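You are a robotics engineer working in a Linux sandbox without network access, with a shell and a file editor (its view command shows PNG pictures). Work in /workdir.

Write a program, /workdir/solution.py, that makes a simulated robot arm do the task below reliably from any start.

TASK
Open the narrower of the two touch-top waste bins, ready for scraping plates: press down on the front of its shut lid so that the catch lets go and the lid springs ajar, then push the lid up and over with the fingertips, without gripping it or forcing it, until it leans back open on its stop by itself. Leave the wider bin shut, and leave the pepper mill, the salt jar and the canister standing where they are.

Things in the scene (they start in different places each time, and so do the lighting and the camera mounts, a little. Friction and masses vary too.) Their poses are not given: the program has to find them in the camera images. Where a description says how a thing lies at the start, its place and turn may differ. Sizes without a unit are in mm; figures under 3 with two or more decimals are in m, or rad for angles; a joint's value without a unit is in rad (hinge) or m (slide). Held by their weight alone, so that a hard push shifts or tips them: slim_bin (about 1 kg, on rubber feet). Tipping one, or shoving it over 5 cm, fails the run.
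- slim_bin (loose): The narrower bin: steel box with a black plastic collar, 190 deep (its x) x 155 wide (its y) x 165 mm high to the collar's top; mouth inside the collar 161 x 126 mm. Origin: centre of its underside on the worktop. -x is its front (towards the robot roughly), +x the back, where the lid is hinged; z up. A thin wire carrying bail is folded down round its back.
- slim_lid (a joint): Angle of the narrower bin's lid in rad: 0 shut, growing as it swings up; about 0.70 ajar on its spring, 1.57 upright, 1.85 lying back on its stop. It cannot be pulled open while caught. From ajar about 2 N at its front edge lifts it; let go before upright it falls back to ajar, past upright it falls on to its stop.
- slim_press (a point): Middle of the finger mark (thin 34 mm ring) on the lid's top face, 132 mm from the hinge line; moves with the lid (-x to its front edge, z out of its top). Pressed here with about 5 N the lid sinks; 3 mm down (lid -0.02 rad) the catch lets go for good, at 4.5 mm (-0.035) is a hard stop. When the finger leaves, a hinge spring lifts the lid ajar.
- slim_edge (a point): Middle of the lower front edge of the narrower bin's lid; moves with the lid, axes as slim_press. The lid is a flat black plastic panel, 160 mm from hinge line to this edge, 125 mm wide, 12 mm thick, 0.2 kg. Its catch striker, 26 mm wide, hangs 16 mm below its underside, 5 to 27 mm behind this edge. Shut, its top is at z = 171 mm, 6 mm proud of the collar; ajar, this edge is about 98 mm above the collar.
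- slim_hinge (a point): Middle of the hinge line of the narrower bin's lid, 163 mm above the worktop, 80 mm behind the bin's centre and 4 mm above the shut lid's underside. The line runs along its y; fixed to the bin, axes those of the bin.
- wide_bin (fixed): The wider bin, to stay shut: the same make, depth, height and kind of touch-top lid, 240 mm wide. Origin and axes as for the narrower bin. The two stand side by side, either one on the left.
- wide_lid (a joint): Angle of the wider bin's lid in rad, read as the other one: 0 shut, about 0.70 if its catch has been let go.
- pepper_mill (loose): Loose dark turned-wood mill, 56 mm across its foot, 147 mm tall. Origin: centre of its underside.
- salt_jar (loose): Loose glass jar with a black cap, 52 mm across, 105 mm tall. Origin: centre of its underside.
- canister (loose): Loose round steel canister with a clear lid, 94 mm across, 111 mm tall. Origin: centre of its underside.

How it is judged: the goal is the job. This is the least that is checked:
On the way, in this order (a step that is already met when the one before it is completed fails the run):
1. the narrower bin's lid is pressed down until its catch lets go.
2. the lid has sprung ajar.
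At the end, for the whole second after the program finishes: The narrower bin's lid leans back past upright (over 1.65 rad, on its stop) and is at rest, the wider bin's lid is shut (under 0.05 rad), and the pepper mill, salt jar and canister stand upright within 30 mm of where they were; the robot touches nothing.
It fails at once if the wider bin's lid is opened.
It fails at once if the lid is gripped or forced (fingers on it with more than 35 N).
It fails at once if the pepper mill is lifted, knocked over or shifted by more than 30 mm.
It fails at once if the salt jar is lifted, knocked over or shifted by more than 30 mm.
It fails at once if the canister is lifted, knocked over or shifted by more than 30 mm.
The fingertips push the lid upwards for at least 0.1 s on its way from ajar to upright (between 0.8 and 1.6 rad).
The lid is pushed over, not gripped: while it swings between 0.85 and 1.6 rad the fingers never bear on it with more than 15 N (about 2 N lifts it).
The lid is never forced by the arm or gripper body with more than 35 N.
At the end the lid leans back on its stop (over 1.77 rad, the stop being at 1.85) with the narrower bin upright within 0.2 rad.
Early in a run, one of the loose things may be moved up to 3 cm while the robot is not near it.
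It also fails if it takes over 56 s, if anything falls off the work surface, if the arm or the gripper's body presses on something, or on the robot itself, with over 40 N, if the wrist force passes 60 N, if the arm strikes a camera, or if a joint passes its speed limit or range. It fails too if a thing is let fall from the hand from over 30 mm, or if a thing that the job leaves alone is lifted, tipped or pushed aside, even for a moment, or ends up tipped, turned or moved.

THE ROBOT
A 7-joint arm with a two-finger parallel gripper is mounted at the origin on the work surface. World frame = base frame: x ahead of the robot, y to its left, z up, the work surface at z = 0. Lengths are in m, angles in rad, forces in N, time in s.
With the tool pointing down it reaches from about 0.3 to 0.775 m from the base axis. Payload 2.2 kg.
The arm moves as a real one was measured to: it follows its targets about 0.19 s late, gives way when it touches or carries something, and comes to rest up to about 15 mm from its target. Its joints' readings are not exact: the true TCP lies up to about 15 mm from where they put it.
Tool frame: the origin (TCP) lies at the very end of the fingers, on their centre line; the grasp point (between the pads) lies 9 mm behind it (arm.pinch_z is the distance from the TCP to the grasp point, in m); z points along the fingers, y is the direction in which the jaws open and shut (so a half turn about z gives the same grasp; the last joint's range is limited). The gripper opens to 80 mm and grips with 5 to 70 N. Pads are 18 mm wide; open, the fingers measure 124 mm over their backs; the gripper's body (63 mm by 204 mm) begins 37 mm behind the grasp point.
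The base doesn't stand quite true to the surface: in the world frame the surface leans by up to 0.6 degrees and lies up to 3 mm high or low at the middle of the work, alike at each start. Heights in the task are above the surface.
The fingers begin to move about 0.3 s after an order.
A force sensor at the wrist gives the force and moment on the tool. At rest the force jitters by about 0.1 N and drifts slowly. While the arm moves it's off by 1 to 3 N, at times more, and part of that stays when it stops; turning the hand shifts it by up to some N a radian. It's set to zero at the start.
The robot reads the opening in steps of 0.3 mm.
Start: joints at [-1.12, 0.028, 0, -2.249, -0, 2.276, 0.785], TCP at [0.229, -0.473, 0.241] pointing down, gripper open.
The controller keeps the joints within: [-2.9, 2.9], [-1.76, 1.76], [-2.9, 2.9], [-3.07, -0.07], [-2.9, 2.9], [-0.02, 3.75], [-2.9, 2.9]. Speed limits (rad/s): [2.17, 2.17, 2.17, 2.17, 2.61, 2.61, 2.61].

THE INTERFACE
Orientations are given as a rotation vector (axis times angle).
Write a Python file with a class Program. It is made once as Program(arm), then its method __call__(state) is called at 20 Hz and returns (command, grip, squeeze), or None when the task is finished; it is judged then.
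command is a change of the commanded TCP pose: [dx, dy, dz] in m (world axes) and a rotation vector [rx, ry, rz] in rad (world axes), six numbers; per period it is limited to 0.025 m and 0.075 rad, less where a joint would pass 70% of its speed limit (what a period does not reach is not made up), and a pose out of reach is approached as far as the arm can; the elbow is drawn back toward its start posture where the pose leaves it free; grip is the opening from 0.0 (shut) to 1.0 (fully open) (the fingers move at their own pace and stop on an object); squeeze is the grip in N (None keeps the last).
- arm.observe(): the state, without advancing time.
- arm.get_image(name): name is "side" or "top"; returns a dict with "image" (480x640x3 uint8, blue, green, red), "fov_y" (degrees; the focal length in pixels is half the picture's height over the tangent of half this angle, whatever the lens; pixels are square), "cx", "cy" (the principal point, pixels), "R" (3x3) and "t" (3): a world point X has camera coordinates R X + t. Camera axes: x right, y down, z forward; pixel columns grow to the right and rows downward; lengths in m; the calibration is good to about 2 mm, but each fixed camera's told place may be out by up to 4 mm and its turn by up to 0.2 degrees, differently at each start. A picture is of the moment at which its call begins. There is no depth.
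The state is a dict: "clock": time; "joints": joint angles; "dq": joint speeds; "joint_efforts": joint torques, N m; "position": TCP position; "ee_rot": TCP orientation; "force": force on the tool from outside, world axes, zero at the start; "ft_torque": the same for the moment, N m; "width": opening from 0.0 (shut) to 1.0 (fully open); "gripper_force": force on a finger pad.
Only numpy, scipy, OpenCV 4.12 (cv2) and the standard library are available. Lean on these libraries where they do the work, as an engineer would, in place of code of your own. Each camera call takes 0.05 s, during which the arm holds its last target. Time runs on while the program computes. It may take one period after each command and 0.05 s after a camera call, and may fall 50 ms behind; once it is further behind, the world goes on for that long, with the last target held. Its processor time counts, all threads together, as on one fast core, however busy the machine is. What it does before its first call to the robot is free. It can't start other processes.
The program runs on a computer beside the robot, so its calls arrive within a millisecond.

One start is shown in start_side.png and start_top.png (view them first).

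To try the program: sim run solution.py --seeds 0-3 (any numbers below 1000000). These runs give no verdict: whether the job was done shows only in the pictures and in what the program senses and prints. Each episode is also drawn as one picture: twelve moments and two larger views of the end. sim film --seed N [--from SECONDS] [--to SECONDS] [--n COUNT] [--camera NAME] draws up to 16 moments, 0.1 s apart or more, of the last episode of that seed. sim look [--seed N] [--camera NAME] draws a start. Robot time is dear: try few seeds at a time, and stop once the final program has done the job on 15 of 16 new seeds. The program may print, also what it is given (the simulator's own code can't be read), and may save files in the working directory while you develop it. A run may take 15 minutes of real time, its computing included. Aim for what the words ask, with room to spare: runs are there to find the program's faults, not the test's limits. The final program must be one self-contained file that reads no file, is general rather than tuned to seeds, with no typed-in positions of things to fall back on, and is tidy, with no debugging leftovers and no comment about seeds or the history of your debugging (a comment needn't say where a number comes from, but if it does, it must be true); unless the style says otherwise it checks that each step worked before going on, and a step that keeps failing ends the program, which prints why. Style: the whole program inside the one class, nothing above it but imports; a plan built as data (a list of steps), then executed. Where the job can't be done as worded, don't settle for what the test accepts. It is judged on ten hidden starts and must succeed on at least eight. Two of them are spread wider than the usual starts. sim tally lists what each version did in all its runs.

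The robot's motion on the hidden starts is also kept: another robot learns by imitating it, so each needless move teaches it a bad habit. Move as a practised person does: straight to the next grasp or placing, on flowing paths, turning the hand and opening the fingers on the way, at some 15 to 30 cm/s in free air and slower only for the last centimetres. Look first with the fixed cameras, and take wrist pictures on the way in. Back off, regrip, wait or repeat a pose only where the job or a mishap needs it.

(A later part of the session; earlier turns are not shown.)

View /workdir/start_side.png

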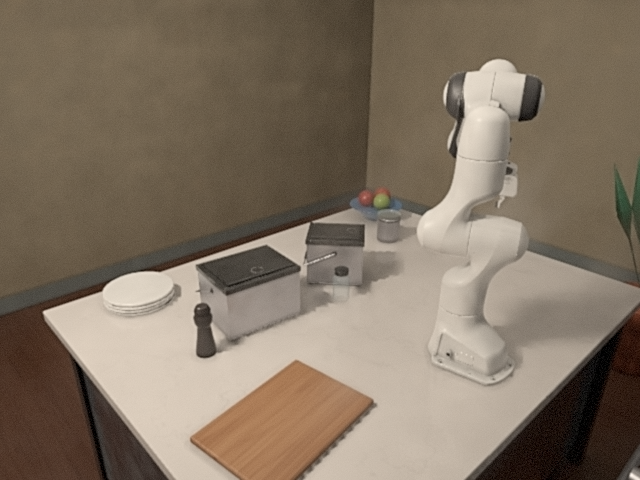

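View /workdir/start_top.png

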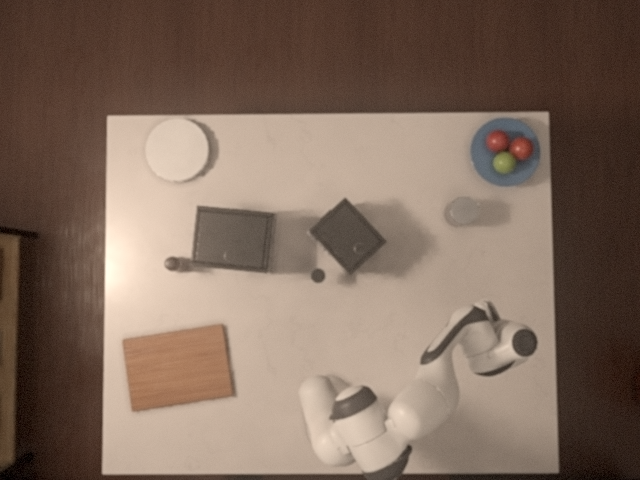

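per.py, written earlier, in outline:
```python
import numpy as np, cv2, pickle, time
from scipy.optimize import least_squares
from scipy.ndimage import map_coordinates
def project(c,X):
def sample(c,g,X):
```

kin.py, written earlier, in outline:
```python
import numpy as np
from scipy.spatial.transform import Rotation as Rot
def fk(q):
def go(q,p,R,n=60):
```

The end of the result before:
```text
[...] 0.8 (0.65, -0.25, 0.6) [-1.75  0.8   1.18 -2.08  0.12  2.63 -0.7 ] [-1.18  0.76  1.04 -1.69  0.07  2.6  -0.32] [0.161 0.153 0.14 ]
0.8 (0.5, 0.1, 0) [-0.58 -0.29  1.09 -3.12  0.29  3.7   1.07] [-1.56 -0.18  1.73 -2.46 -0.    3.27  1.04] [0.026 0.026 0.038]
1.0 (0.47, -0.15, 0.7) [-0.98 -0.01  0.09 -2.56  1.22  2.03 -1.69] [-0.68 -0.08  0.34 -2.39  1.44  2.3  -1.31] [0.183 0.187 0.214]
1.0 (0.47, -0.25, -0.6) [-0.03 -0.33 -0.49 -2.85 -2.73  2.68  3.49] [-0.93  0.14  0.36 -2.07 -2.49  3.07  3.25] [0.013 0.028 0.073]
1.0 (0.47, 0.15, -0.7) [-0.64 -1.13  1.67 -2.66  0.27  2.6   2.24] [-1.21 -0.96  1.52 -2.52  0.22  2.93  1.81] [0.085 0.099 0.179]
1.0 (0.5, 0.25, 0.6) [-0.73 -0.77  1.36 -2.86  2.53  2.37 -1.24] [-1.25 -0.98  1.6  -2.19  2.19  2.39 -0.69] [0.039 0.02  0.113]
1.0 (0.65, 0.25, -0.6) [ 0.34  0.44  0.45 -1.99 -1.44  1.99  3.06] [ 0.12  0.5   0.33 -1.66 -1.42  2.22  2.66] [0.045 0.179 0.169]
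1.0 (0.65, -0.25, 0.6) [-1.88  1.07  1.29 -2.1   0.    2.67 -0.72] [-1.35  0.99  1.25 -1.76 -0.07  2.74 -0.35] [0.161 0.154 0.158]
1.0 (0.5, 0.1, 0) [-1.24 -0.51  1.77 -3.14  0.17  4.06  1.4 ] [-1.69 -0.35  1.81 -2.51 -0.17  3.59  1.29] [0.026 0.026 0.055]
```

```bash
cd /workdir; mkdir -p logs; cat > exp1.py <<'E'
import numpy as np, cv2, pickle, time
from scipy.spatial.transform import Rotation as Rot
from scipy.ndimage import map_coordinates
E
sed -n '/^def project/,/^if __name/p' per.py | head -n -1 >> exp1.py; cat >> exp1.py <<'E'
class Program:
    def __init__(s,arm): s.arm=arm; s.g=s.run(); s.log=[]; s.pics=[]; s.grip=1.; s.tag=''
    def __call__(s,st):
        s.st=st
        try: c=next(s.g)
        except StopIteration:
            pickle.dump((s.log,s.pics,s.bin),open('/workdir/logs/last.pkl','wb')); return None
        s.log.append(dict(st,cp=s.p.copy(),cr=s.r.as_rotvec(),tag=s.tag)); return c,s.grip,20
    def snap(s,n): s.pics.append((n,s.arm.observe(),s.arm.get_image('top'),s.arm.get_image('side')))
    def cmd(s,p,r):
        c=np.r_[p-s.p,(r*s.r.inv()).as_rotvec()]; s.p=p.copy(); s.r=r; return c
    def move(s,p,r,T):
        p0,r0=s.p,s.r;dr=(r*r0.inv()).as_rotvec();n=int(T*20)
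        for i in range(1,n+1):
            u=i/n;u=u*u*(3-2*u); yield s.cmd(p0+u*(p-p0),Rot.from_rotvec(u*dr)*r0)
    def wait(s,T):
        for i in range(int(T*20)): yield np.zeros(6)
    def run(s):
        s.p=s.st['position'].copy(); s.r=Rot.from_rotvec(s.st['ee_rot'])
        s.snap('start')
        _,x,y,yaw=search(s.pics[0][2])[1]; s.bin=(x,y,yaw)
        P=lambda a,z:np.array([x+a*np.cos(yaw),y+a*np.sin(yaw),z])
        R=Rot.from_euler('ZYX',[yaw,-.5,np.pi]); s.grip=0.
        s.tag='go'; yield from s.move(P(-.052,.215),R,3.5); yield from s.wait(1); s.snap('hover')
        f0=s.st['force'][2]; s.tag='press'
        while s.st['force'][2]-f0<9 and s.p[2]>.13: yield s.cmd(s.p-[0,0,.001],R)
        yield from s.wait(.5); s.snap('pressed'); s.tag='up'
        yield from s.move(P(-.055,.19),R,.6); yield from s.move(P(-.115,.2),R,.6); s.grip=.8
        for i in range(4): s.snap('spring%d'%i); yield from s.wait(.15)
        s.tag='lift'
        A=lambda t:P(.08-.14*np.cos(t)-.012*np.sin(t),.163+.14*np.sin(t)-.012*np.cos(t))
        yield from s.move(A(.6)-[.012*np.cos(yaw),.012*np.sin(yaw),0],R,.8)
        for i,t in enumerate(np.linspace(.6,1.7,60)):
            yield s.cmd(A(t),R)
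            if i%10==9: s.snap('lift%d'%i)
        yield from s.wait(.7); s.snap('over'); s.tag='back'
        yield from s.move(P(0,.34),R,.8); yield from s.wait(.5); s.snap('end')
E
sim run exp1.py --seeds 0; cp logs/last.pkl logs/e0.pkl
cat > show.py <<'E'
import pickle,sys,numpy as np,cv2
from per import project
from scipy.spatial.transform import Rotation as Rot
np.set_printoptions(precision=3,suppress=True,linewidth=200)
log,pics,b=pickle.load(open(sys.argv[1],'rb'))
for l in log[::3]: print('%.2f'%l['clock'],l['tag'],l['cp'],(l['position']-l['cp'])*1000//1,'rot',(Rot.from_rotvec(l['ee_rot'])*Rot.from_rotvec(l['cr']).inv()).as_rotvec().round(2),l['force'].round(1),l['joints'].round(2))
rows=[]
for n,st,t,s in pics:
    r=[]
    for c in (t,s):
        u,v=project(c,[b[0],b[1],.22]).astype(int);im=cv2.resize(c['image'][v-60:v+60,u-60:u+60],None,fx=2.5,fy=2.5,interpolation=cv2.INTER_CUBIC)
        p=(project(c,st['position'])-[u-60,v-60]+.5)*2.5;cv2.circle(im,tuple(p.astype(int)),2,(0,0,255),-1);cv2.putText(im,n,(3,15),0,.5,(0,255,255));r.append(im)
    rows.append(np.vstack(r))
while len(rows)%5: rows.append(rows[0]*0)
cv2.imwrite('pics/snaps.png',np.vstack([np.hstack(rows[i:i+5]) for i in range(0,len(rows),5)]))
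E
python3 show.py logs/e0.pkl
```

View /workdir/pics/snaps.png

```text
seed 0: ran (17.92 s, 0.07 s of it while the program computed)
  peaks (forces smoothed over 0.04 s; joint_speed as a share of its limit): {'wrist_N': 16.04, 'joint_speed': 0.57}
seed 0 drawn, picture: /workdir/pics/film_27_0.png
1 run
0.00 go [ 0.229 -0.472  0.242] [-1. -1.  0.] rot [ 0.  0. -0.] [0. 0. 0.] [-1.12  0.03  0.   -2.25 -0.    2.28  0.79]
0.33 go [ 0.231 -0.466  0.242] [-3. -7.  0.] rot [ 0.    0.   -0.01] [-0.   0.1  0.1] [-1.12  0.03  0.   -2.25 -0.    2.28  0.79]
0.47 go [ 0.235 -0.453  0.241] [ -6. -19.   0.] rot [ 0.01  0.01 -0.03] [-0.1 -0.5 -0.1] [-1.12  0.03  0.   -2.25 -0.    2.28  0.79]
0.62 go [ 0.241 -0.434  0.24 ] [ -8. -32.  -1.] rot [ 0.02  0.03 -0.04] [-0.6 -0.4 -0.3] [-1.11  0.02  0.01 -2.26  0.    2.28  0.79]
0.78 go [ 0.249 -0.41   0.24 ] [-10. -44.  -3.] rot [ 0.03  0.04 -0.05] [-0.9 -0.3  0.2] [-1.1   0.    0.02 -2.29  0.    2.29  0.79]
0.93 go [ 0.258 -0.381  0.238] [-10. -53.  -3.] rot [ 0.03  0.05 -0.07] [-0.2 -0.6 -0.7] [-1.08 -0.04  0.03 -2.35  0.01  2.32  0.78]
1.07 go [ 0.269 -0.347  0.237] [-10. -60.  -3.] rot [ 0.04  0.06 -0.08] [-0.4  0.2  0. ] [-1.06 -0.09  0.05 -2.42  0.02  2.35  0.78]
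1.23 go [ 0.28  -0.31   0.236] [-11. -66.  -3.] rot [ 0.04  0.06 -0.08] [ 0.  -0.3 -0. ] [-1.02 -0.16  0.07 -2.5   0.05  2.39  0.77]
1.38 go [ 0.293 -0.271  0.234] [-11. -70.  -2.] rot [ 0.04  0.06 -0.09] [-0.3  0.6 -0.9] [-0.98 -0.23  0.09 -2.58  0.08  2.43  0.76]
1.52 go [ 0.306 -0.229  0.232] [-11. -72.  -2.] rot [ 0.05  0.07 -0.09] [-0.9  0.3  0.2] [-0.92 -0.3   0.12 -2.67  0.11  2.47  0.76]
1.68 go [ 0.32  -0.185  0.231] [-11. -74.  -2.] rot [ 0.05  0.07 -0.09] [-0.7 -0.4 -0.1] [-0.85 -0.37  0.15 -2.75  0.15  2.5   0.76]
1.82 go [ 0.334 -0.141  0.229] [-12. -74.  -1.] rot [ 0.05  0.07 -0.08] [-0.4  0.1  0. ] [-0.76 -0.44  0.19 -2.82  0.2   2.54  0.77]
1.98 go [ 0.348 -0.097  0.227] [-12. -73.  -1.] rot [ 0.04  0.07 -0.08] [-0.5 -0.6 -0.1] [-0.68 -0.49  0.24 -2.87  0.25  2.58  0.8 ]
2.12 go [ 0.362 -0.052  0.226] [-13. -71.   0.] rot [ 0.04  0.07 -0.08] [-1.3  0.2 -0.2] [-0.58 -0.53  0.3  -2.92  0.29  2.62  0.84]
2.27 go [ 0.376 -0.009  0.224] [-14. -68.   1.] rot [ 0.03  0.07 -0.08] [-0.3  0.6  0.1] [-0.5  -0.55  0.38 -2.94  0.33  2.67  0.89]
2.42 go [0.389 0.032 0.222] [-15. -66.   3.] rot [ 0.02  0.06 -0.08] [-0.5  0.3 -0.9] [-0.43 -0.56  0.46 -2.95  0.35  2.71  0.95]
2.58 go [0.401 0.071 0.221] [-19. -64.   4.] rot [ 0.01  0.05 -0.07] [-1.2 -0.2 -0. ] [-0.38 -0.55  0.54 -2.94  0.36  2.76  1.02]
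2.73 go [0.412 0.106 0.219] [-22. -62.   4.] rot [ 0.01  0.04 -0.07] [-0.7  0.5 -1.5] [-0.36 -0.53  0.64 -2.93  0.36  2.81  1.08]
2.88 go [0.422 0.139 0.218] [-22. -55.   5.] rot [ 0.01  0.03 -0.07] [-0.7 -0.4 -0.6] [-0.37 -0.49  0.74 -2.89  0.34  2.85  1.14]
3.02 go [0.431 0.166 0.217] [-21. -48.   4.] rot [ 0.    0.03 -0.06] [-1.1 -0.6  0.4] [-0.4  -0.45  0.85 -2.85  0.28  2.89  1.22]
3.17 go [0.438 0.189 0.216] [-19. -41.   3.] rot [-0.    0.03 -0.05] [-1.2 -0.1 -1. ] [-0.47 -0.41  0.95 -2.8   0.2   2.91  1.3 ]
3.33 go [0.444 0.206 0.216] [-16. -33.   2.] rot [-0.01  0.02 -0.04] [-0.4 -0.6 -0.8] [-0.54 -0.38  1.05 -2.75  0.12  2.93  1.38]
3.48 go [0.447 0.217 0.215] [-12. -24.   1.] rot [-0.01  0.02 -0.03] [-1.   0.2 -0.7] [-0.62 -0.35  1.14 -2.71  0.04  2.94  1.44]
3.62 go [0.448 0.22  0.215] [ -7. -14.   0.] rot [-0.02  0.01 -0.01] [-1.2 -0.3 -1.3] [-0.68 -0.33  1.21 -2.68 -0.02  2.94  1.49]
3.77 go [0.448 0.22  0.215] [-4. -7.  0.] rot [-0.02  0.01 -0.  ] [-1.  -0.1 -0.6] [-0.71 -0.32  1.25 -2.66 -0.06  2.94  1.52]
3.92 go [0.448 0.22  0.215] [-2. -5.  0.] rot [-0.02  0.01  0.  ] [-1.2 -0.4 -0.6] [-0.72 -0.31  1.25 -2.66 -0.09  2.94  1.54]
4.08 go [0.448 0.22  0.215] [-2. -4. -1.] rot [-0.02  0.01  0.  ] [-1.1 -0.3 -0.4] [-0.73 -0.3   1.25 -2.65 -0.11  2.94  1.56]
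4.22 go [0.448 0.22  0.215] [-2. -3. -2.] rot [-0.02  0.01  0.  ] [-1.  -0.3 -0.6] [-0.73 -0.3   1.25 -2.65 -0.14  2.94  1.58]
4.38 go [0.448 0.22  0.215] [-2. -3. -2.] rot [-0.02  0.01  0.  ] [-1.1 -0.2 -0.7] [-0.73 -0.29  1.25 -2.65 -0.16  2.94  1.59]
4.53 go [0.448 0.22  0.215] [-1. -4. -2.] rot [-0.02  0.01  0.  ] [-1.1 -0.1 -0.6] [-0.73 -0.29  1.24 -2.65 -0.18  2.94  1.61]
4.67 press [0.448 0.22  0.214] [ 0. -5. -1.] rot [-0.02  0.01  0.  ] [-1.2 -0.3 -0.8] [-0.73 -0.28  1.23 -2.65 -0.2   2.94  1.62]
4.92 press [0.448 0.22  0.211] [ 0. -5.  2.] rot [-0.02  0.01  0.  ] [-1.  -0.6 -0.6] [-0.72 -0.28  1.23 -2.65 -0.23  2.94  1.64]
5.08 press [0.448 0.22  0.208] [-1. -4.  3.] rot [-0.02  0.01  0.  ] [-1.1 -0.5 -0.8] [-0.72 -0.27  1.23 -2.65 -0.25  2.94  1.66]
5.22 press [0.448 0.22  0.205] [-1. -4.  5.] rot [-0.02  0.01  0.  ] [-1.1 -0.5 -0.4] [-0.73 -0.26  1.23 -2.65 -0.28  2.94  1.69]
5.38 press [0.448 0.22  0.202] [-1. -4.  5.] rot [-0.02  0.01  0.  ] [-1.1 -0.1 -0.5] [-0.75 -0.26  1.25 -2.65 -0.31  2.95  1.71]
5.53 press [0.448 0.22  0.199] [-1. -4.  4.] rot [-0.02  0.01  0.  ] [-1.1 -0.7 -0.4] [-0.78 -0.25  1.27 -2.65 -0.34  2.96  1.73]
5.67 press [0.448 0.22  0.196] [-2. -5.  4.] rot [-0.02  0.01  0.  ] [-0.7 -0.4 -0.4] [-0.81 -0.24  1.3  -2.65 -0.36  2.97  1.75]
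5.83 press [0.448 0.22  0.193] [-2. -5.  3.] rot [-0.02  0.01  0.  ] [-1.1 -0.4 -0.6] [-0.85 -0.24  1.33 -2.65 -0.38  2.97  1.77]
5.97 press [0.448 0.22  0.19 ] [-2. -4.  3.] rot [-0.02  0.01  0.  ] [-1.  -0.5 -0.3] [-0.88 -0.24  1.36 -2.65 -0.4   2.98  1.79]
6.12 press [0.448 0.22  0.187] [-2. -4.  3.] rot [-0.02  0.01  0.  ] [-1.1 -0.1 -0.7] [-0.92 -0.24  1.4  -2.65 -0.41  2.99  1.8 ]
6.28 press [0.448 0.22  0.184] [-2. -4.  3.] rot [-0.02  0.01  0.  ] [-1.2 -0.3 -0.6] [-0.96 -0.24  1.44 -2.65 -0.42  3.    1.81]
6.42 press [0.448 0.22  0.181] [-2. -4.  3.] rot [-0.01  0.01  0.  ] [-1.3 -0.4 -0.8] [-0.99 -0.24  1.47 -2.65 -0.42  3.01  1.82]
6.58 press [0.448 0.22  0.178] [-2. -4.  3.] rot [-0.01  0.01  0.  ] [-1.3 -0.4 -0.6] [-1.03 -0.24  1.51 -2.65 -0.42  3.02  1.82]
6.72 press [0.448 0.22  0.175] [-2. -3.  3.] rot [-0.01  0.02  0.  ] [-0.8 -0.3 -0.4] [-1.07 -0.24  1.54 -2.65 -0.42  3.02  1.82]
6.88 press [0.448 0.22  0.172] [-2. -3.  3.] rot [-0.01  0.02  0.01] [-2.  -0.9  1.4] [-1.1  -0.24  1.58 -2.65 -0.42  3.03  1.82]
7.03 press [0.448 0.22  0.169] [-2. -3.  4.] rot [-0.    0.02  0.01] [-5.2 -2.5  5. ] [-1.13 -0.24  1.61 -2.65 -0.42  3.04  1.82]
7.17 press [0.448 0.22  0.166] [-2. -3.  5.] rot [-0.    0.02  0.01] [-6.3 -2.9  7.4] [-1.16 -0.24  1.63 -2.65 -0.42  3.05  1.82]
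7.33 press [0.448 0.22  0.166] [ 0. -2.  4.] rot [0.01 0.02 0.01] [-8.1 -3.9 13.2] [-1.19 -0.24  1.66 -2.64 -0.42  3.06  1.82]
7.47 press [0.448 0.22  0.166] [ 1. -1.  4.] rot [0.01 0.01 0.  ] [-8.1 -4.1 12.9] [-1.2  -0.24  1.67 -2.64 -0.41  3.07  1.82]
7.62 press [0.448 0.22  0.166] [ 1. -1.  4.] rot [0.02 0.01 0.  ] [-8.2 -4.1 12.9] [-1.2  -0.24  1.67 -2.64 -0.4   3.07  1.82]
7.88 up [0.448 0.22  0.168] [ 1. -1.  2.] rot [ 0.02  0.01 -0.  ] [-8.  -3.8 12.8] [-1.2  -0.24  1.68 -2.64 -0.39  3.07  1.81]
8.03 up [0.447 0.221 0.175] [ 2. -1. -5.] rot [ 0.02  0.01 -0.  ] [-7.8 -3.5 11.7] [-1.2  -0.24  1.68 -2.64 -0.39  3.07  1.81]
8.18 up [0.446 0.221 0.184] [  4.  -1. -11.] rot [0.02 0.01 0.  ] [-1.6 -0.4 -0.3] [-1.18 -0.24  1.66 -2.64 -0.38  3.07  1.8 ]
8.32 up [0.445 0.221 0.19 ] [  5.  -1. -10.] rot [0.02 0.   0.  ] [-1.5 -1.5  0.3] [-1.1  -0.24  1.58 -2.65 -0.38  3.06  1.8 ]
8.47 up [0.441 0.221 0.191] [ 9. -1. -4.] rot [ 0.02 -0.01  0.  ] [-0.7 -1.   0.4] [-1.02 -0.24  1.49 -2.65 -0.38  3.05  1.79]
8.62 up [0.423 0.223 0.194] [26. -2. -2.] rot [ 0.02 -0.01  0.  ] [ 0.1 -0.8 -0.3] [-0.96 -0.24  1.44 -2.65 -0.37  3.04  1.79]
8.78 up [0.401 0.225 0.197] [39. -3. -4.] rot [ 0.02 -0.    0.  ] [ 1.4 -0.8  0.1] [-0.84 -0.24  1.34 -2.67 -0.36  3.03  1.78]
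8.93 up [0.387 0.227 0.2  ] [34. -1. -7.] rot [0.03 0.01 0.01] [-1.2 -0.8  0.3] [-0.67 -0.26  1.2  -2.72 -0.31  3.02  1.77]
9.18 up [0.386 0.227 0.2  ] [ 5.  7. -6.] rot [0.02 0.02 0.02] [-1.9 -0.1 -0.4] [-0.44 -0.31  1.05 -2.78 -0.26  3.    1.77]
9.43 up [0.386 0.227 0.2  ] [ 3.  4. -3.] rot [0.02 0.   0.02] [-1.1 -0.3 -0.4] [-0.41 -0.33  1.02 -2.79 -0.25  3.    1.77]
9.68 up [0.386 0.227 0.2  ] [ 4.  2. -2.] rot [0.02 0.   0.01] [-1.2 -0.7 -0.5] [-0.4  -0.33  1.01 -2.79 -0.25  3.    1.77]
9.93 up [0.386 0.227 0.2  ] [ 4.  2. -1.] rot [0.02 0.   0.01] [-0.9 -0.5 -0.6] [-0.4  -0.33  1.   -2.79 -0.25  3.    1.77]
10.07 lift [0.388 0.227 0.201] [ 2.  2. -2.] rot [0.02 0.   0.01] [-1.4 -0.4 -0.3] [-0.39 -0.33  1.   -2.79 -0.26  3.    1.77]
10.22 lift [0.4   0.226 0.207] [-9.  3. -8.] rot [0.01 0.   0.01] [-1.5  0.  -0.4] [-0.39 -0.33  0.99 -2.79 -0.27  2.99  1.77]
10.38 lift [0.416 0.224 0.216] [-22.   1. -14.] rot [ 0.01 -0.    0.01] [-1.5 -0.6 -1. ] [-0.39 -0.33  0.98 -2.79 -0.29  2.99  1.78]
10.53 lift [0.432 0.222 0.225] [-28.   0. -14.] rot [ 0.   -0.01  0.01] [-1.5 -0.7 -0.5] [-0.39 -0.32  0.95 -2.76 -0.32  2.97  1.78]
10.68 lift [0.443 0.221 0.231] [-25.   1. -10.] rot [ 0.   -0.02  0.  ] [-1.  -0.5  0.2] [-0.39 -0.3   0.93 -2.72 -0.34  2.94  1.78]
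10.82 lift [0.458 0.219 0.232] [-25.   1.  -3.] rot [ 0.   -0.02 -0.  ] [-0.9 -1.  -0.3] [-0.4  -0.28  0.91 -2.68 -0.37  2.92  1.78]
10.97 lift [0.462 0.219 0.239] [-18.   0.  -6.] rot [ 0.   -0.02  0.  ] [-1.3 -0.4 -0.6] [-0.41 -0.25  0.89 -2.65 -0.41  2.91  1.78]
11.12 lift [0.466 0.219 0.245] [-11.  -1.  -9.] rot [ 0.   -0.01  0.  ] [-1.3 -0.6 -0.7] [-0.42 -0.22  0.88 -2.62 -0.44  2.89  1.78]
11.28 lift [0.471 0.218 0.252] [ -8.  -3. -10.] rot [ 0.01 -0.01 -0.01] [-4.1 -0.5  0.6] [-0.4  -0.2   0.85 -2.6  -0.44  2.88  1.78]
11.53 lift [0.476 0.218 0.258] [-7. -3. -8.] rot [ 0.01 -0.01 -0.01] [-1.7 -0.8 -1.3] [-0.36 -0.2   0.8  -2.58 -0.44  2.85  1.77]
11.68 lift [0.482 0.217 0.263] [-10.  -3. -11.] rot [ 0.01 -0.01 -0.01] [-1.7 -1.  -1.3] [-0.34 -0.19  0.78 -2.57 -0.44  2.84  1.76]
11.82 lift [0.487 0.216 0.269] [-11.  -2. -11.] rot [ 0.01 -0.01 -0.01] [-1.7 -0.6 -1.1] [-0.31 -0.19  0.75 -2.55 -0.44  2.83  1.75]
12.07 lift [0.493 0.216 0.274] [-8. -3. -6.] rot [ 0.01 -0.01 -0.01] [-1.2 -0.5 -0.9] [-0.27 -0.17  0.7  -2.52 -0.44  2.8   1.73]
12.22 lift [0.5   0.215 0.278] [-11.  -3.  -8.] rot [ 0.01 -0.01 -0.01] [-1.8 -0.4 -1.2] [-0.25 -0.17  0.68 -2.51 -0.44  2.79  1.73]
12.38 lift [0.506 0.214 0.283] [-13.  -2.  -8.] rot [ 0.01 -0.01 -0.01] [-1.8 -0.3 -1.5] [-0.23 -0.16  0.65 -2.5  -0.44  2.78  1.72]
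12.53 lift [0.513 0.214 0.287] [-14.  -2.  -8.] rot [ 0.01 -0.01 -0.01] [-1.5 -0.1 -1.2] [-0.21 -0.15  0.62 -2.48 -0.44  2.77  1.71]
12.78 lift [0.52  0.213 0.29 ] [-12.  -2.  -5.] rot [ 0.02 -0.01 -0.01] [-1.7 -0.4 -0.9] [-0.18 -0.13  0.59 -2.45 -0.44  2.75  1.7 ]
12.93 lift [0.527 0.212 0.293] [-15.  -2.  -6.] rot [ 0.01 -0.01 -0.01] [-1.5 -0.9 -1.3] [-0.17 -0.12  0.57 -2.43 -0.45  2.74  1.7 ]
13.07 lift [0.534 0.211 0.296] [-16.  -2.  -5.] rot [ 0.01 -0.01 -0.01] [-1.1 -0.4 -1.1] [-0.15 -0.11  0.54 -2.41 -0.45  2.73  1.69]
13.32 lift [0.542 0.211 0.298] [-12.  -2.  -3.] rot [ 0.02 -0.01 -0.01] [-1.6 -1.  -0.6] [-0.12 -0.08  0.5  -2.37 -0.46  2.72  1.68]
13.47 lift [0.549 0.21  0.3  ] [-15.  -2.  -4.] rot [ 0.02 -0.01 -0.01] [-2.1 -0.5 -0.8] [-0.1  -0.07  0.49 -2.36 -0.47  2.71  1.68]
13.62 lift [0.557 0.209 0.302] [-16.  -2.  -3.] rot [ 0.02 -0.01 -0.01] [-1.7 -0.7 -1.2] [-0.08 -0.06  0.46 -2.34 -0.47  2.7   1.68]
13.88 lift [0.565 0.208 0.303] [-12.  -2.  -1.] rot [ 0.02 -0.01 -0.01] [-1.4 -0.3 -0.3] [-0.05 -0.03  0.42 -2.3  -0.48  2.69  1.67]
14.03 lift [0.573 0.207 0.303] [-15.  -1.  -1.] rot [ 0.02 -0.01 -0.01] [-1.7 -0.4 -0.6] [-0.04 -0.02  0.41 -2.29 -0.48  2.69  1.66]
14.18 lift [0.58  0.207 0.304] [-16.  -1.   0.] rot [ 0.02 -0.01 -0.01] [-1.5 -0.  -0.5] [-0.03 -0.    0.39 -2.27 -0.49  2.68  1.66]
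14.32 lift [0.586 0.206 0.303] [-14.  -2.   1.] rot [ 0.02 -0.01 -0.01] [-1.1 -0.2 -0.7] [-0.01  0.02  0.37 -2.24 -0.49  2.68  1.65]
14.57 lift [0.586 0.206 0.303] [-4. -2.  0.] rot [ 0.02 -0.01 -0.01] [-0.9 -0.5 -0.4] [ 0.02  0.05  0.34 -2.21 -0.49  2.68  1.65]
14.72 lift [0.586 0.206 0.303] [-2. -2. -1.] rot [ 0.02 -0.01 -0.01] [-1.1 -0.4 -0.7] [ 0.03  0.05  0.32 -2.21 -0.49  2.68  1.65]
14.88 lift [0.586 0.206 0.303] [-2. -1. -1.] rot [ 0.02 -0.01 -0.01] [-1.1 -0.4 -0.7] [ 0.05  0.05  0.3  -2.21 -0.49  2.68  1.65]
15.03 lift [0.586 0.206 0.303] [-2. -1. -1.] rot [ 0.02 -0.01 -0.  ] [-1.2 -0.4 -0.6] [ 0.07  0.05  0.29 -2.21 -0.49  2.68  1.65]
15.28 back [0.582 0.206 0.305] [ 2. -2. -3.] rot [ 0.02 -0.01 -0.  ] [-1.  -0.5 -0.6] [ 0.09  0.05  0.26 -2.2  -0.49  2.68  1.65]
15.43 back [0.566 0.208 0.312] [ 18.  -3. -10.] rot [ 0.02 -0.01 -0.  ] [-0.8 -0.7 -0.4] [ 0.1   0.05  0.25 -2.2  -0.49  2.68  1.65]
15.57 back [0.543 0.21  0.322] [ 39.  -2. -18.] rot [ 0.01 -0.01  0.  ] [-0.4 -1.  -0.6] [ 0.12  0.05  0.24 -2.21 -0.49  2.67  1.65]
15.72 back [0.52  0.213 0.332] [ 50.   0. -22.] rot [ 0.01 -0.01  0.01] [ 0.2 -0.4 -0.7] [ 0.14  0.02  0.24 -2.23 -0.49  2.66  1.65]
15.88 back [0.504 0.215 0.338] [ 46.   4. -18.] rot [ 0.   -0.01  0.01] [-0.6 -0.1 -0.7] [ 0.16 -0.05  0.24 -2.27 -0.46  2.64  1.65]
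16.02 back [0.5   0.215 0.34 ] [28.  6. -8.] rot [ 0.   -0.01  0.01] [-1.3 -0.8 -0.1] [ 0.19 -0.12  0.24 -2.32 -0.44  2.61  1.65]
16.18 back [0.5   0.215 0.34 ] [13.  6. -1.] rot [-0.   -0.01  0.01] [-1.8 -0.2 -0.1] [ 0.2  -0.17  0.23 -2.36 -0.43  2.6   1.65]
16.32 back [0.5   0.215 0.34 ] [8. 3. 0.] rot [-0.   -0.02  0.01] [-1.5 -0.5 -0.2] [ 0.21 -0.19  0.23 -2.38 -0.43  2.6   1.65]
16.48 back [0.5   0.215 0.34 ] [ 8.  1. -1.] rot [-0.   -0.01  0.01] [-1.1 -0.2 -0.7] [ 0.21 -0.19  0.22 -2.38 -0.43  2.6   1.65]
```

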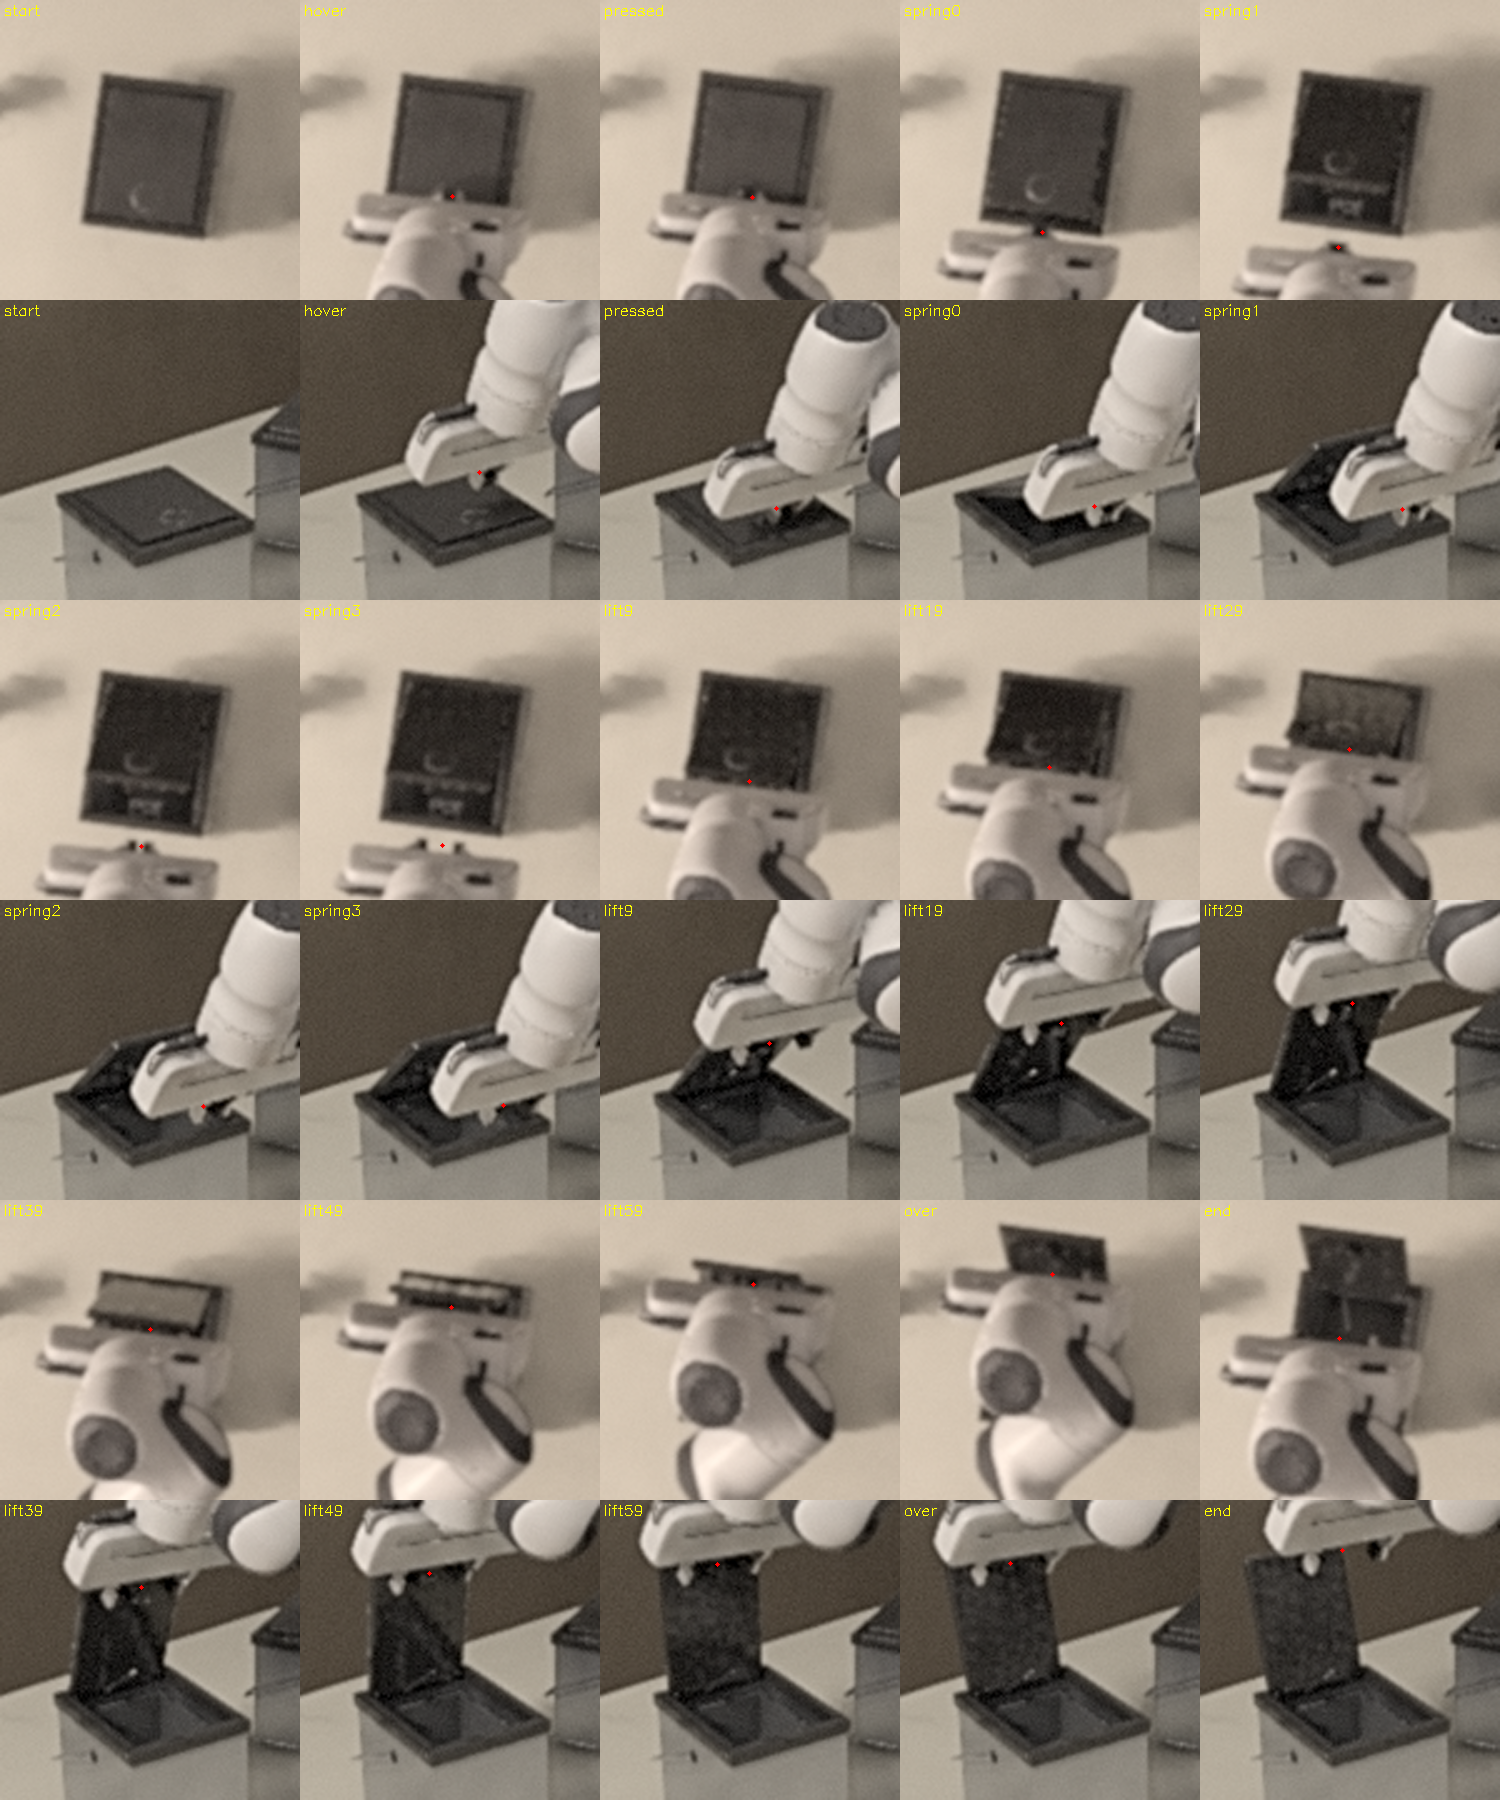

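```bash
cd /workdir; cat > fitn.py <<'E'
import pickle,numpy as np
from kin import *
np.set_printoptions(precision=3,suppress=True,linewidth=200)
log,pics,b=pickle.load(open('logs/e0.pkl','rb'))
Q=np.array([l['joints'] for l in log]);A_=[];y=[]
for i in range(5,len(Q)-4,3):
    q=(Q[i]+Q[i+3])/2;n=np.linalg.svd(fk(q)[1])[2][-1];n*=np.sign(n[2])
    A_.append(n*(q0-q));y.append(n@(Q[i+3]-Q[i])/3)
A_=np.array(A_);y=np.array(y)
w=np.linalg.lstsq(A_,y,rcond=None)[0];print(w,np.std(y),np.std(y-A_@w))
print(np.c_[y*100,A_.sum(1),A_[:,2]][::4].T)
for l in log:
    if 6.6<l['clock']<8.5: print('%.2f'%l['clock'],l['cp'][2].round(4),(l['position']*1000).round(1),l['force'])
E
python3 fitn.py
```

```text
[-0.     0.044  0.034  0.251 -0.061 -0.332  0.023] 0.005294566623473123 0.002820203664026132
[[ 0.015 -0.17  -0.225 -0.073 -0.543 -1.261 -0.885 -1.24  -0.69  -0.226  0.101 -0.03   0.416 -0.125 -1.011 -0.49  -1.123 -1.971 -1.53  -0.783 -0.96  -0.972 -0.849 -0.566 -0.269]
 [-0.     0.006 -0.    -0.077 -0.154 -0.028  0.105  0.181  0.286  0.452  0.637  0.788  0.797  0.578  0.368  0.397  0.422  0.359  0.403  0.451  0.484  0.501  0.541  0.65   0.947]
 [-0.002 -0.038 -0.101 -0.213 -0.352 -0.406 -0.391 -0.403 -0.398 -0.308 -0.157 -0.031 -0.015 -0.189 -0.385 -0.372 -0.413 -0.493 -0.453 -0.397 -0.338 -0.272 -0.212 -0.171 -0.157]]
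6.62 0.177 [446.9 217.5 180.5] [-1.398 -0.27  -0.368]
6.67 0.176 [446.9 217.6 179.5] [-1.118 -0.208 -0.315]
6.72 0.175 [446.9 217.7 178.6] [-0.765 -0.269 -0.359]
6.78 0.174 [446.9 217.8 177.6] [-1.238 -0.421 -0.55 ]
6.83 0.173 [446.9 218.  176.7] [-1.236 -0.563  0.378]
6.88 0.172 [446.9 218.  175.9] [-2.04  -0.92   1.371]
6.92 0.171 [447.1 218.1 175.2] [-4.879 -1.617  5.118]
6.97 0.17 [447.2 218.2 174.5] [-5.895 -2.258  5.894]
7.03 0.169 [447.2 218.2 173.7] [-5.194 -2.535  4.97 ]
7.08 0.168 [447.1 218.3 172.8] [-5.142 -2.494  5.09 ]
7.12 0.167 [447.  218.3 172. ] [-5.316 -2.589  5.212]
7.17 0.166 [447.  218.3 171.2] [-6.333 -2.87   7.433]
7.22 0.166 [447.3 218.5 170.7] [-8.254 -3.759 11.753]
7.28 0.166 [447.8 218.9 170.6] [-8.014 -3.861 12.1  ]
7.33 0.166 [448.4 219.3 170.6] [-8.128 -3.932 13.222]
7.38 0.166 [449.  219.7 170.6] [-7.875 -3.844 12.96 ]
7.42 0.166 [449.3 219.9 170.6] [-8.375 -3.939 12.829]
7.47 0.166 [449.5 220.1 170.6] [-8.075 -4.132 12.913]
7.53 0.166 [449.7 220.2 170.6] [-8.028 -4.218 13.098]
7.58 0.166 [449.7 220.2 170.6] [-8.039 -4.178 13.206]
7.62 0.166 [449.8 220.2 170.7] [-8.171 -4.146 12.859]
7.67 0.166 [449.8 220.3 170.7] [-8.145 -4.129 13.129]
7.72 0.1665 [449.9 220.3 170.7] [-8.221 -4.15  12.985]
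7.88 0.1678 [450.  220.4 170.7] [-7.987 -3.814 12.755]
7.92 0.1697 [450.1 220.4 170.7] [-8.126 -3.716 12.975]
7.97 0.1722 [450.1 220.4 170.7] [-8.367 -3.197 12.217]
8.03 0.175 [450.1 220.4 170.7] [-7.83  -3.506 11.723]
8.07 0.178 [450.2 220.5 171. ] [-6.13  -2.686  6.559]
8.12 0.181 [450.2 220.5 171.6] [-2.7   -1.079  0.913]
8.18 0.1838 [450.2 220.5 172.8] [-1.622 -0.398 -0.255]
8.22 0.1862 [450.3 220.6 174.7] [-1.817 -0.691  0.235]
8.28 0.1882 [450.5 220.6 177.1] [-1.557 -0.644 -0.087]
8.32 0.1895 [450.5 220.5 179.7] [-1.537 -1.541  0.322]
8.38 0.19 [450.6 220.6 182.4] [-1.215 -1.334 -0.282]
8.43 0.1902 [450.8 220.7 185.2] [-0.803 -1.08   0.208]
8.47 0.1907 [450.8 221.  187.6] [-0.745 -1.025  0.438]
```

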